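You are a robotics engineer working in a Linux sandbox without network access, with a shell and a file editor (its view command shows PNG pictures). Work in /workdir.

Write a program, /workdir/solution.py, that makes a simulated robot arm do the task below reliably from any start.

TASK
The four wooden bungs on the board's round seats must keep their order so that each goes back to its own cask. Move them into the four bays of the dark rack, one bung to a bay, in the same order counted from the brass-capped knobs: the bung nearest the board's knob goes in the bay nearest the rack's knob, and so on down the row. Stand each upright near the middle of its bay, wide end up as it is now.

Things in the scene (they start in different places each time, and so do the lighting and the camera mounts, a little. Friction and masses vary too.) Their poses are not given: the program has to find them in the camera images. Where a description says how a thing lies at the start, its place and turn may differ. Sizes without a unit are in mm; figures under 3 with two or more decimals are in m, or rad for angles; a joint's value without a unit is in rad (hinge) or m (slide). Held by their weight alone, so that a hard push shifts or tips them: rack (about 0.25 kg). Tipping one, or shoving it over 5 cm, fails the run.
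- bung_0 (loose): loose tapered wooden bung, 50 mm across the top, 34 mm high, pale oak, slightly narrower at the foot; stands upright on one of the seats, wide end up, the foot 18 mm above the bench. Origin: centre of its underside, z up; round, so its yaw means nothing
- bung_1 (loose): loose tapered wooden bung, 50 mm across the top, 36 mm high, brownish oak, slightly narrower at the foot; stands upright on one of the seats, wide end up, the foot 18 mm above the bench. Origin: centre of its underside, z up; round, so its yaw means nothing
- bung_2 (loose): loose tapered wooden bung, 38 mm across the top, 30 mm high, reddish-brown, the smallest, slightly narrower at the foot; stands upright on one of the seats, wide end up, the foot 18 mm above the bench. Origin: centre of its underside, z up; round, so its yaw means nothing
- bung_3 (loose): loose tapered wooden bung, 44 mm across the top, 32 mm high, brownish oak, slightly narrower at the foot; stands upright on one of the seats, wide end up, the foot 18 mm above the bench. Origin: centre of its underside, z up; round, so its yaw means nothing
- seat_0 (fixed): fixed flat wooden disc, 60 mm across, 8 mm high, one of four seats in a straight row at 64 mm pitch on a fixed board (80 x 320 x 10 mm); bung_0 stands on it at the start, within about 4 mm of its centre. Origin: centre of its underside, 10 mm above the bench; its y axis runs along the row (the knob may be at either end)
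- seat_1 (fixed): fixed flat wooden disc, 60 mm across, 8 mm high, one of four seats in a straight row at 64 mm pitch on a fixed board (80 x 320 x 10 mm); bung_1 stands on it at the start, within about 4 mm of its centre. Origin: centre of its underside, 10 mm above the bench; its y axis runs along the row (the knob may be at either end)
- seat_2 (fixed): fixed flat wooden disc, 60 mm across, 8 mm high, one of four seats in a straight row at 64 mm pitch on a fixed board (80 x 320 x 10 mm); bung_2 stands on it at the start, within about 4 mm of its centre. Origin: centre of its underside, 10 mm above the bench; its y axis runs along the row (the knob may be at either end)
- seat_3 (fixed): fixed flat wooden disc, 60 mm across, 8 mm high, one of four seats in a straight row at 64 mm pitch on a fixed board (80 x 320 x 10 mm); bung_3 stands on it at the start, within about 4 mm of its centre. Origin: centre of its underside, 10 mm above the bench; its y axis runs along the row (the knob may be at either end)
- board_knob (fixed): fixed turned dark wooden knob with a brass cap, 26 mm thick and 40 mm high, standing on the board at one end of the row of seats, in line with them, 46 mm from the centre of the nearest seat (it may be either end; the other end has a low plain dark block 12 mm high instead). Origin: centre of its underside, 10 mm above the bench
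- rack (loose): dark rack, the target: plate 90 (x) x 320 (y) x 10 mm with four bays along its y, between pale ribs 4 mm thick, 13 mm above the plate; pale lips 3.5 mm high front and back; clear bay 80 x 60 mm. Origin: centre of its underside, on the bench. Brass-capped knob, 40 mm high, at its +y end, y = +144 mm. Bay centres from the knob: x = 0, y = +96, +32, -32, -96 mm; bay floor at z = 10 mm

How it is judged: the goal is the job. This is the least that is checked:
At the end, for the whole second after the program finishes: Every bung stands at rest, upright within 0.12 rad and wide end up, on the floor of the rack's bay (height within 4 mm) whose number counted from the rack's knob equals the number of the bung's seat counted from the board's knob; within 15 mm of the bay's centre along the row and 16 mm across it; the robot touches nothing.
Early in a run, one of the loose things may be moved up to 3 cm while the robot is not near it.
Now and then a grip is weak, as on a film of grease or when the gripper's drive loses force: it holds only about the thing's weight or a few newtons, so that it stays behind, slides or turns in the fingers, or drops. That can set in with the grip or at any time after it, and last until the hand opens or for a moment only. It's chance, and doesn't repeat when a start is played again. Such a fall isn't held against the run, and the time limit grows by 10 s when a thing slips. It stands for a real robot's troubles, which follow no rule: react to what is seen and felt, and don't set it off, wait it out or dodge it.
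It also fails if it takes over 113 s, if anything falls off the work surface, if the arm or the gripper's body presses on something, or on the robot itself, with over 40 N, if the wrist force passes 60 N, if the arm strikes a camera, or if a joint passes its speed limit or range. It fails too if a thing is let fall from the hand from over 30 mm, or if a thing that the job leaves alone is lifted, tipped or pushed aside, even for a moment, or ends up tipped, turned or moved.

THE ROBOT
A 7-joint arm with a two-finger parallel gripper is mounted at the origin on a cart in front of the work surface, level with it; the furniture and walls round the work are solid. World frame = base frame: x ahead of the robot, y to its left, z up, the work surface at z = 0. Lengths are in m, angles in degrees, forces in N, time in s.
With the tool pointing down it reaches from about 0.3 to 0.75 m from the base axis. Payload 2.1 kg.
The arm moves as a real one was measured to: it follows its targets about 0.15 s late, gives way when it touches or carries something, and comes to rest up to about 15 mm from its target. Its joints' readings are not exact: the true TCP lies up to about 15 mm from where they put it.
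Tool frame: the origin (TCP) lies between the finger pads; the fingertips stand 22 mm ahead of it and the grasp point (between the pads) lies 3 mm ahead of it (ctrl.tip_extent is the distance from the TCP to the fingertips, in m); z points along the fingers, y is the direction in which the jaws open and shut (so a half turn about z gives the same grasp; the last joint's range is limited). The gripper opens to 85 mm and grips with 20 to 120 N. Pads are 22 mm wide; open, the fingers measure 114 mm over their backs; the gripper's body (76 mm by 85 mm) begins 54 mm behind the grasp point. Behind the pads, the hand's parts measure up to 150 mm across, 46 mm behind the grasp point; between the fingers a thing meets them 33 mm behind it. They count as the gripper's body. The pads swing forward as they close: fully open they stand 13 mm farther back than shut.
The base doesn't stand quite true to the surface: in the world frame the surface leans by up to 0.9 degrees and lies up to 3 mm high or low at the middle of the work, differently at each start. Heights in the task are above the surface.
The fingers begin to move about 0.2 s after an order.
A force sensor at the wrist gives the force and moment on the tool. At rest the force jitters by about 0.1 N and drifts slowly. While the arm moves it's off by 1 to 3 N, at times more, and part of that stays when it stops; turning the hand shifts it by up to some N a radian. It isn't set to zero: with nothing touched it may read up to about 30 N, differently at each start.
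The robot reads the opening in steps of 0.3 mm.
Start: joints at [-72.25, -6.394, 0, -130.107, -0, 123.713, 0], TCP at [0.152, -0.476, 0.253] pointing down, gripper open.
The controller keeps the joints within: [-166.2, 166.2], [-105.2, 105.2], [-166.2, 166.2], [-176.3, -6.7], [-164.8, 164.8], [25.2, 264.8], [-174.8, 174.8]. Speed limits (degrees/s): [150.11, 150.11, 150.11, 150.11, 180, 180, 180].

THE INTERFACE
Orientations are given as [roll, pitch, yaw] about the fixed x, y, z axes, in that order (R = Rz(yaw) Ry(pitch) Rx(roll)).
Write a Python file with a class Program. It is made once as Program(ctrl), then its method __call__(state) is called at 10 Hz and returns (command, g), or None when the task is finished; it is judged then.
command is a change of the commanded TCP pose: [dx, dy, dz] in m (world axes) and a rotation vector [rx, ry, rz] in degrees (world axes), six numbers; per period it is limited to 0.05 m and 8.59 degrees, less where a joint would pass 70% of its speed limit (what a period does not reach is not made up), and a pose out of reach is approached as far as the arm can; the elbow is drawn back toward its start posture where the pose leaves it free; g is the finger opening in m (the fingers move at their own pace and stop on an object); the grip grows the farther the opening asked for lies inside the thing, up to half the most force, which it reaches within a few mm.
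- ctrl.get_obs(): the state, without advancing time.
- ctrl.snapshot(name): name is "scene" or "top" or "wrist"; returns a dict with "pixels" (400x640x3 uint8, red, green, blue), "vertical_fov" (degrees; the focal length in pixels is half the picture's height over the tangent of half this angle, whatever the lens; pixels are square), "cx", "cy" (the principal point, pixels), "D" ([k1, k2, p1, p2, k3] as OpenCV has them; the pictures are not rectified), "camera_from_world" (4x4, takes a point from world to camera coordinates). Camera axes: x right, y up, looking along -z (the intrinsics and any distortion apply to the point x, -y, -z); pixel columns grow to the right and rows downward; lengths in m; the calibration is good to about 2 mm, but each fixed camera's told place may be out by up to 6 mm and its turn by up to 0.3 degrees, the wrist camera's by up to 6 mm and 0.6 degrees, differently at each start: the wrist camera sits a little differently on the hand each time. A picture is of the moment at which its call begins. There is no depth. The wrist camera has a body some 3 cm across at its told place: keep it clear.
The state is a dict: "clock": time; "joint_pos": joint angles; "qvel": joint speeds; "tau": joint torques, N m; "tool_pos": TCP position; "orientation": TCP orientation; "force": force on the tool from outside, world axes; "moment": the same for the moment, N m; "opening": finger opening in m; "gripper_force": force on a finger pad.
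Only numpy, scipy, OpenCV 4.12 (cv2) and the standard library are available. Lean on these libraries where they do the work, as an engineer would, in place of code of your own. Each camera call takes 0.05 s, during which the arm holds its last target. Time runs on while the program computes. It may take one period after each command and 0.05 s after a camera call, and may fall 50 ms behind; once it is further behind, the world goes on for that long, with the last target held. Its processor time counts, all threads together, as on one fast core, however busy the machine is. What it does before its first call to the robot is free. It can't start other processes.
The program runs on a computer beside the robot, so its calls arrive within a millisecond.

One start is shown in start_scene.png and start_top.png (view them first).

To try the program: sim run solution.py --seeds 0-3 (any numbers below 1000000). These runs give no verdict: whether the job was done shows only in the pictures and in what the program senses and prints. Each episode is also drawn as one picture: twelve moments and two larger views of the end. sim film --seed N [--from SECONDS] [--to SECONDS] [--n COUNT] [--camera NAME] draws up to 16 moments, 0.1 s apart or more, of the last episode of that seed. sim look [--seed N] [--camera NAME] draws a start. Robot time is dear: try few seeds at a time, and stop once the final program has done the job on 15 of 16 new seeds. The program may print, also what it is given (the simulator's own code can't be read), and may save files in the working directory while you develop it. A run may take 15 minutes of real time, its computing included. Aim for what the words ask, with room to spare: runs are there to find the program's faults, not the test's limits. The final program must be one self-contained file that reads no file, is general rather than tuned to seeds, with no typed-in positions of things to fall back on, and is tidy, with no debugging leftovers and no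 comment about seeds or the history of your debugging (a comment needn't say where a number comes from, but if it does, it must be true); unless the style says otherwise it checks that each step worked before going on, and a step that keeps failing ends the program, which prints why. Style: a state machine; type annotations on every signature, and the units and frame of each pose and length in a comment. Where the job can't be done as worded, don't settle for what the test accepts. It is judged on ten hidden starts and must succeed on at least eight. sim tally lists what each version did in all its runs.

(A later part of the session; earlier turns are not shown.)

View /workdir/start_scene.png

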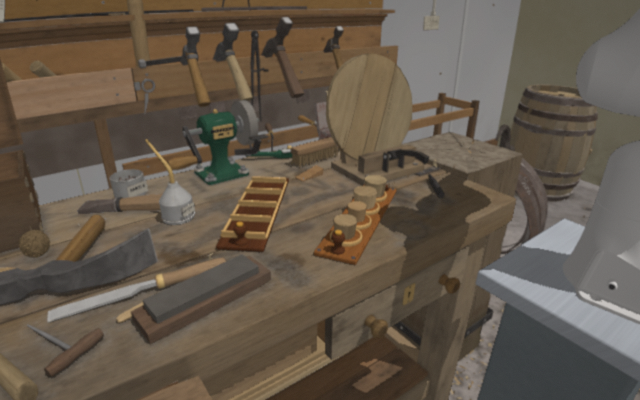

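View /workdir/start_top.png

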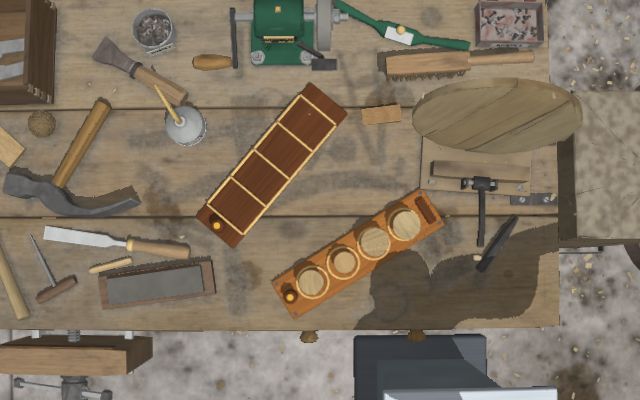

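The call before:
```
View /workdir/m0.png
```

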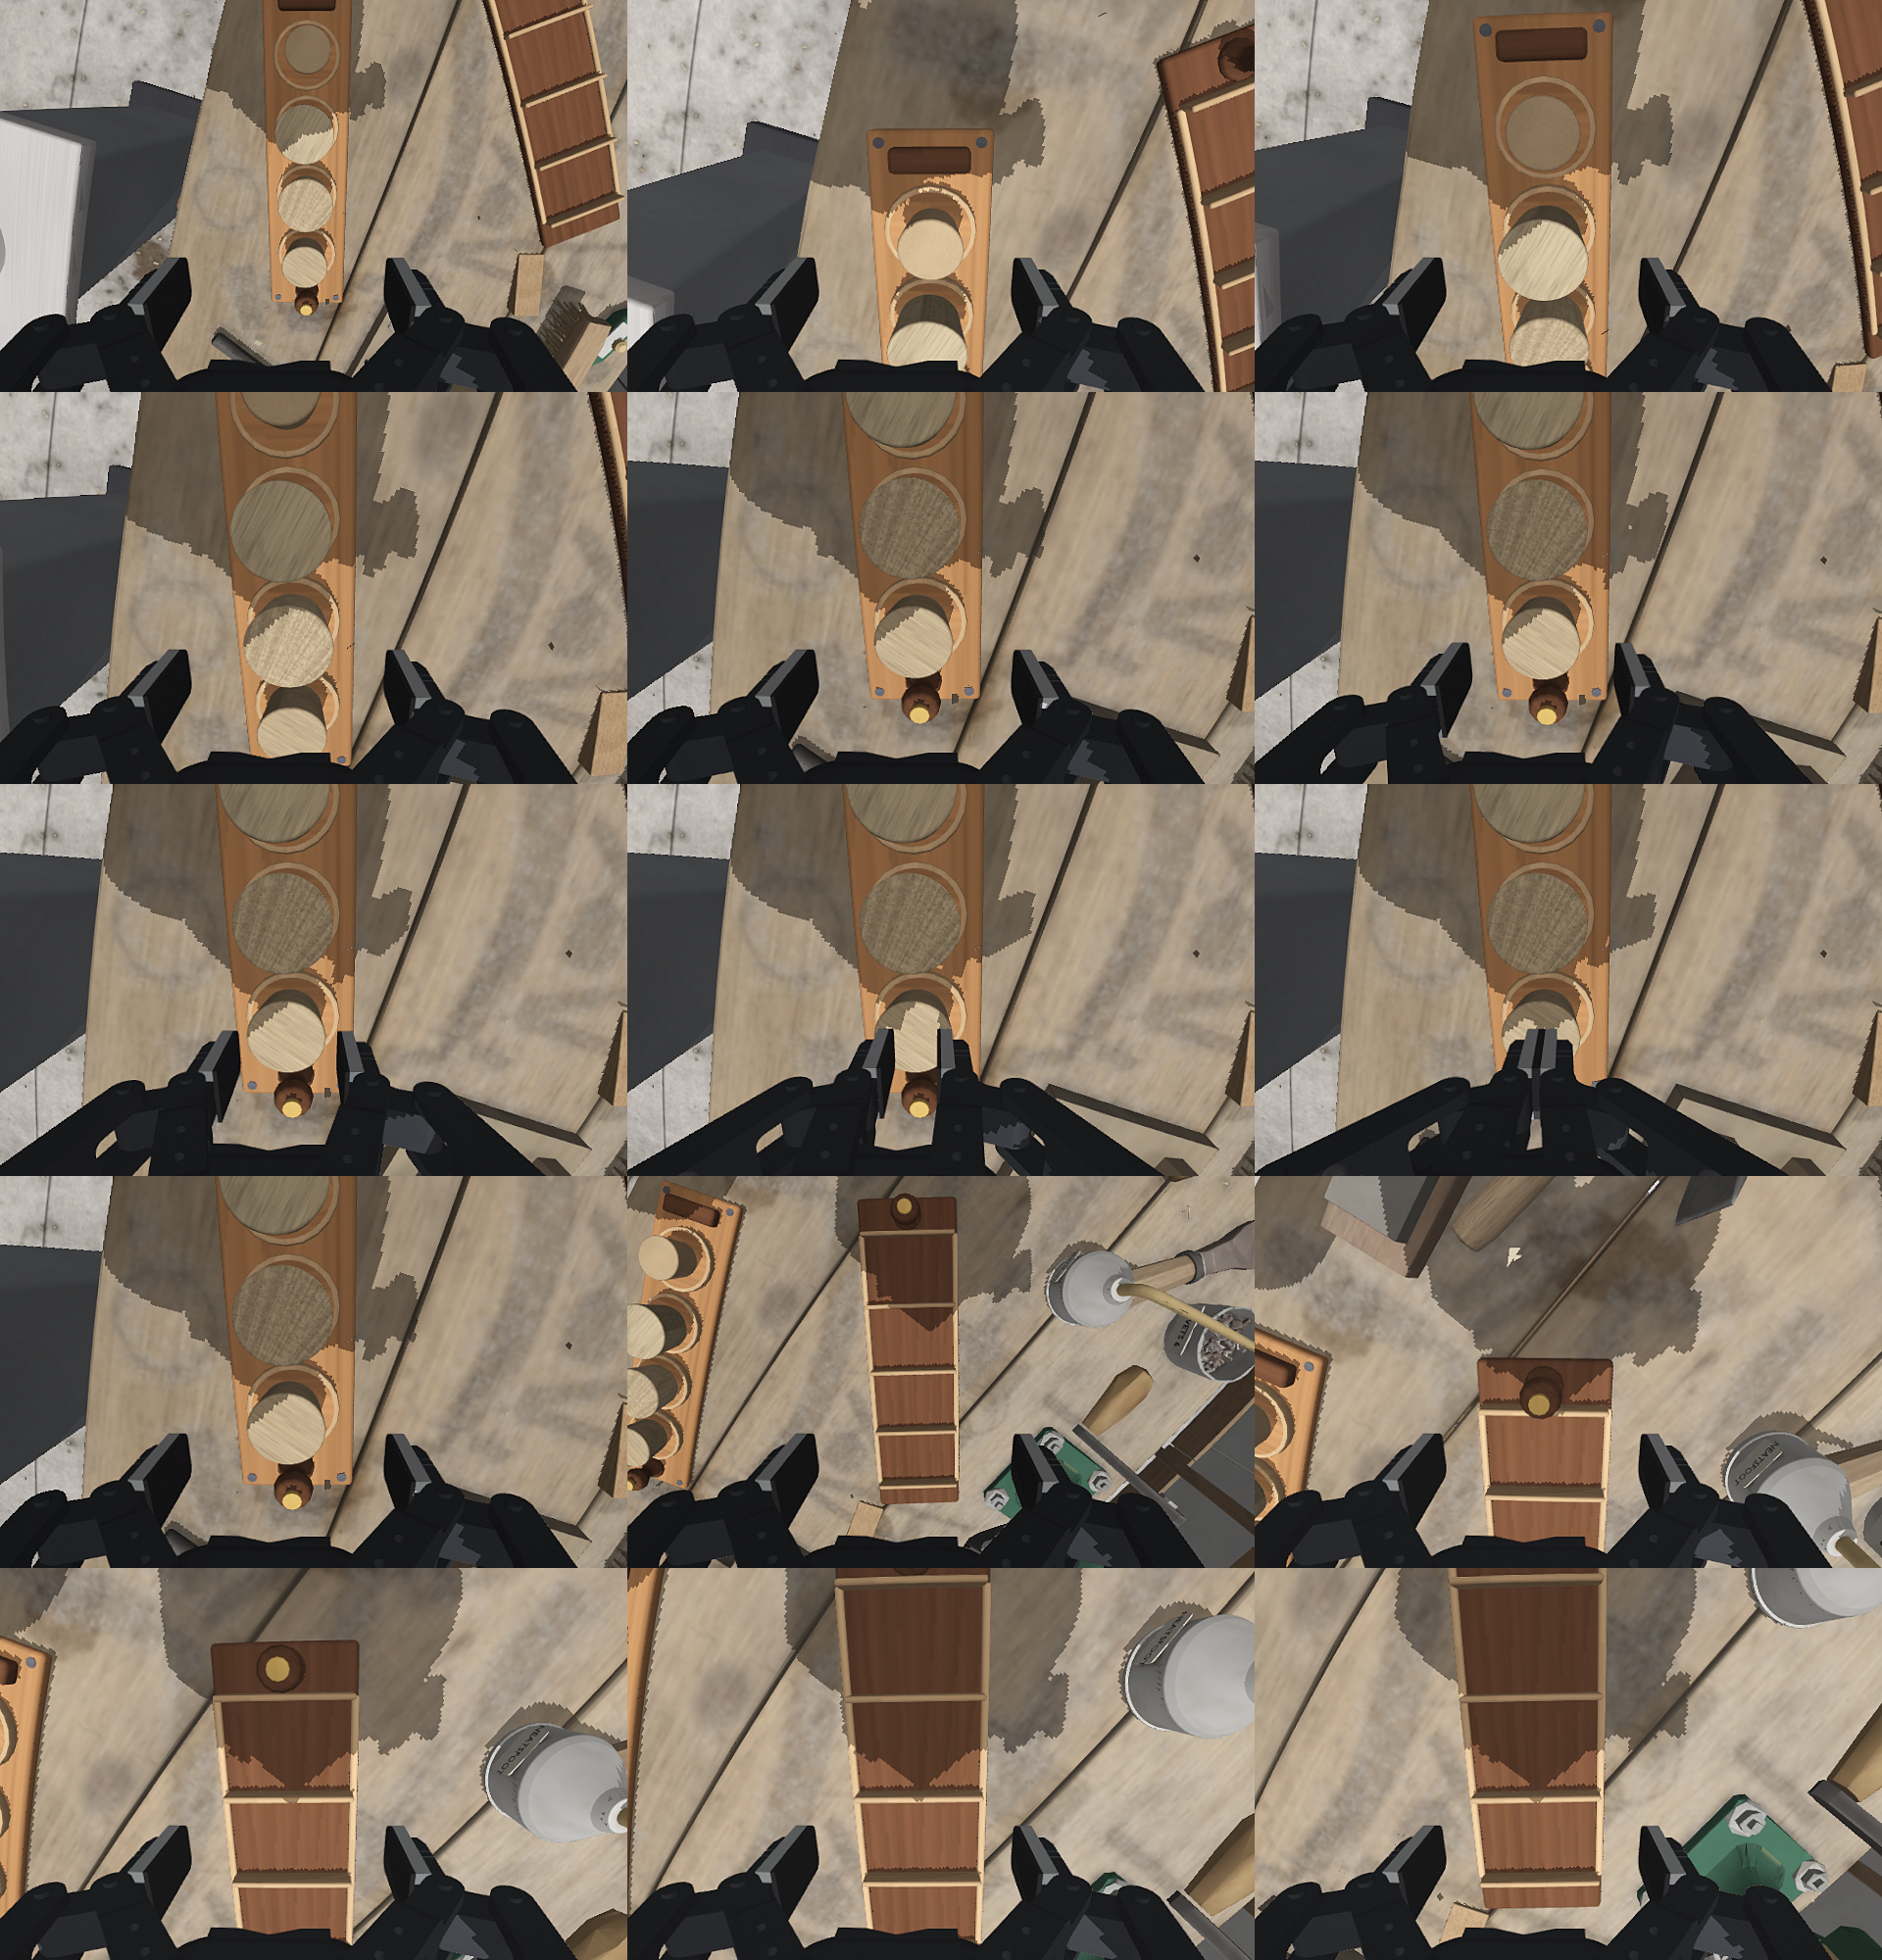

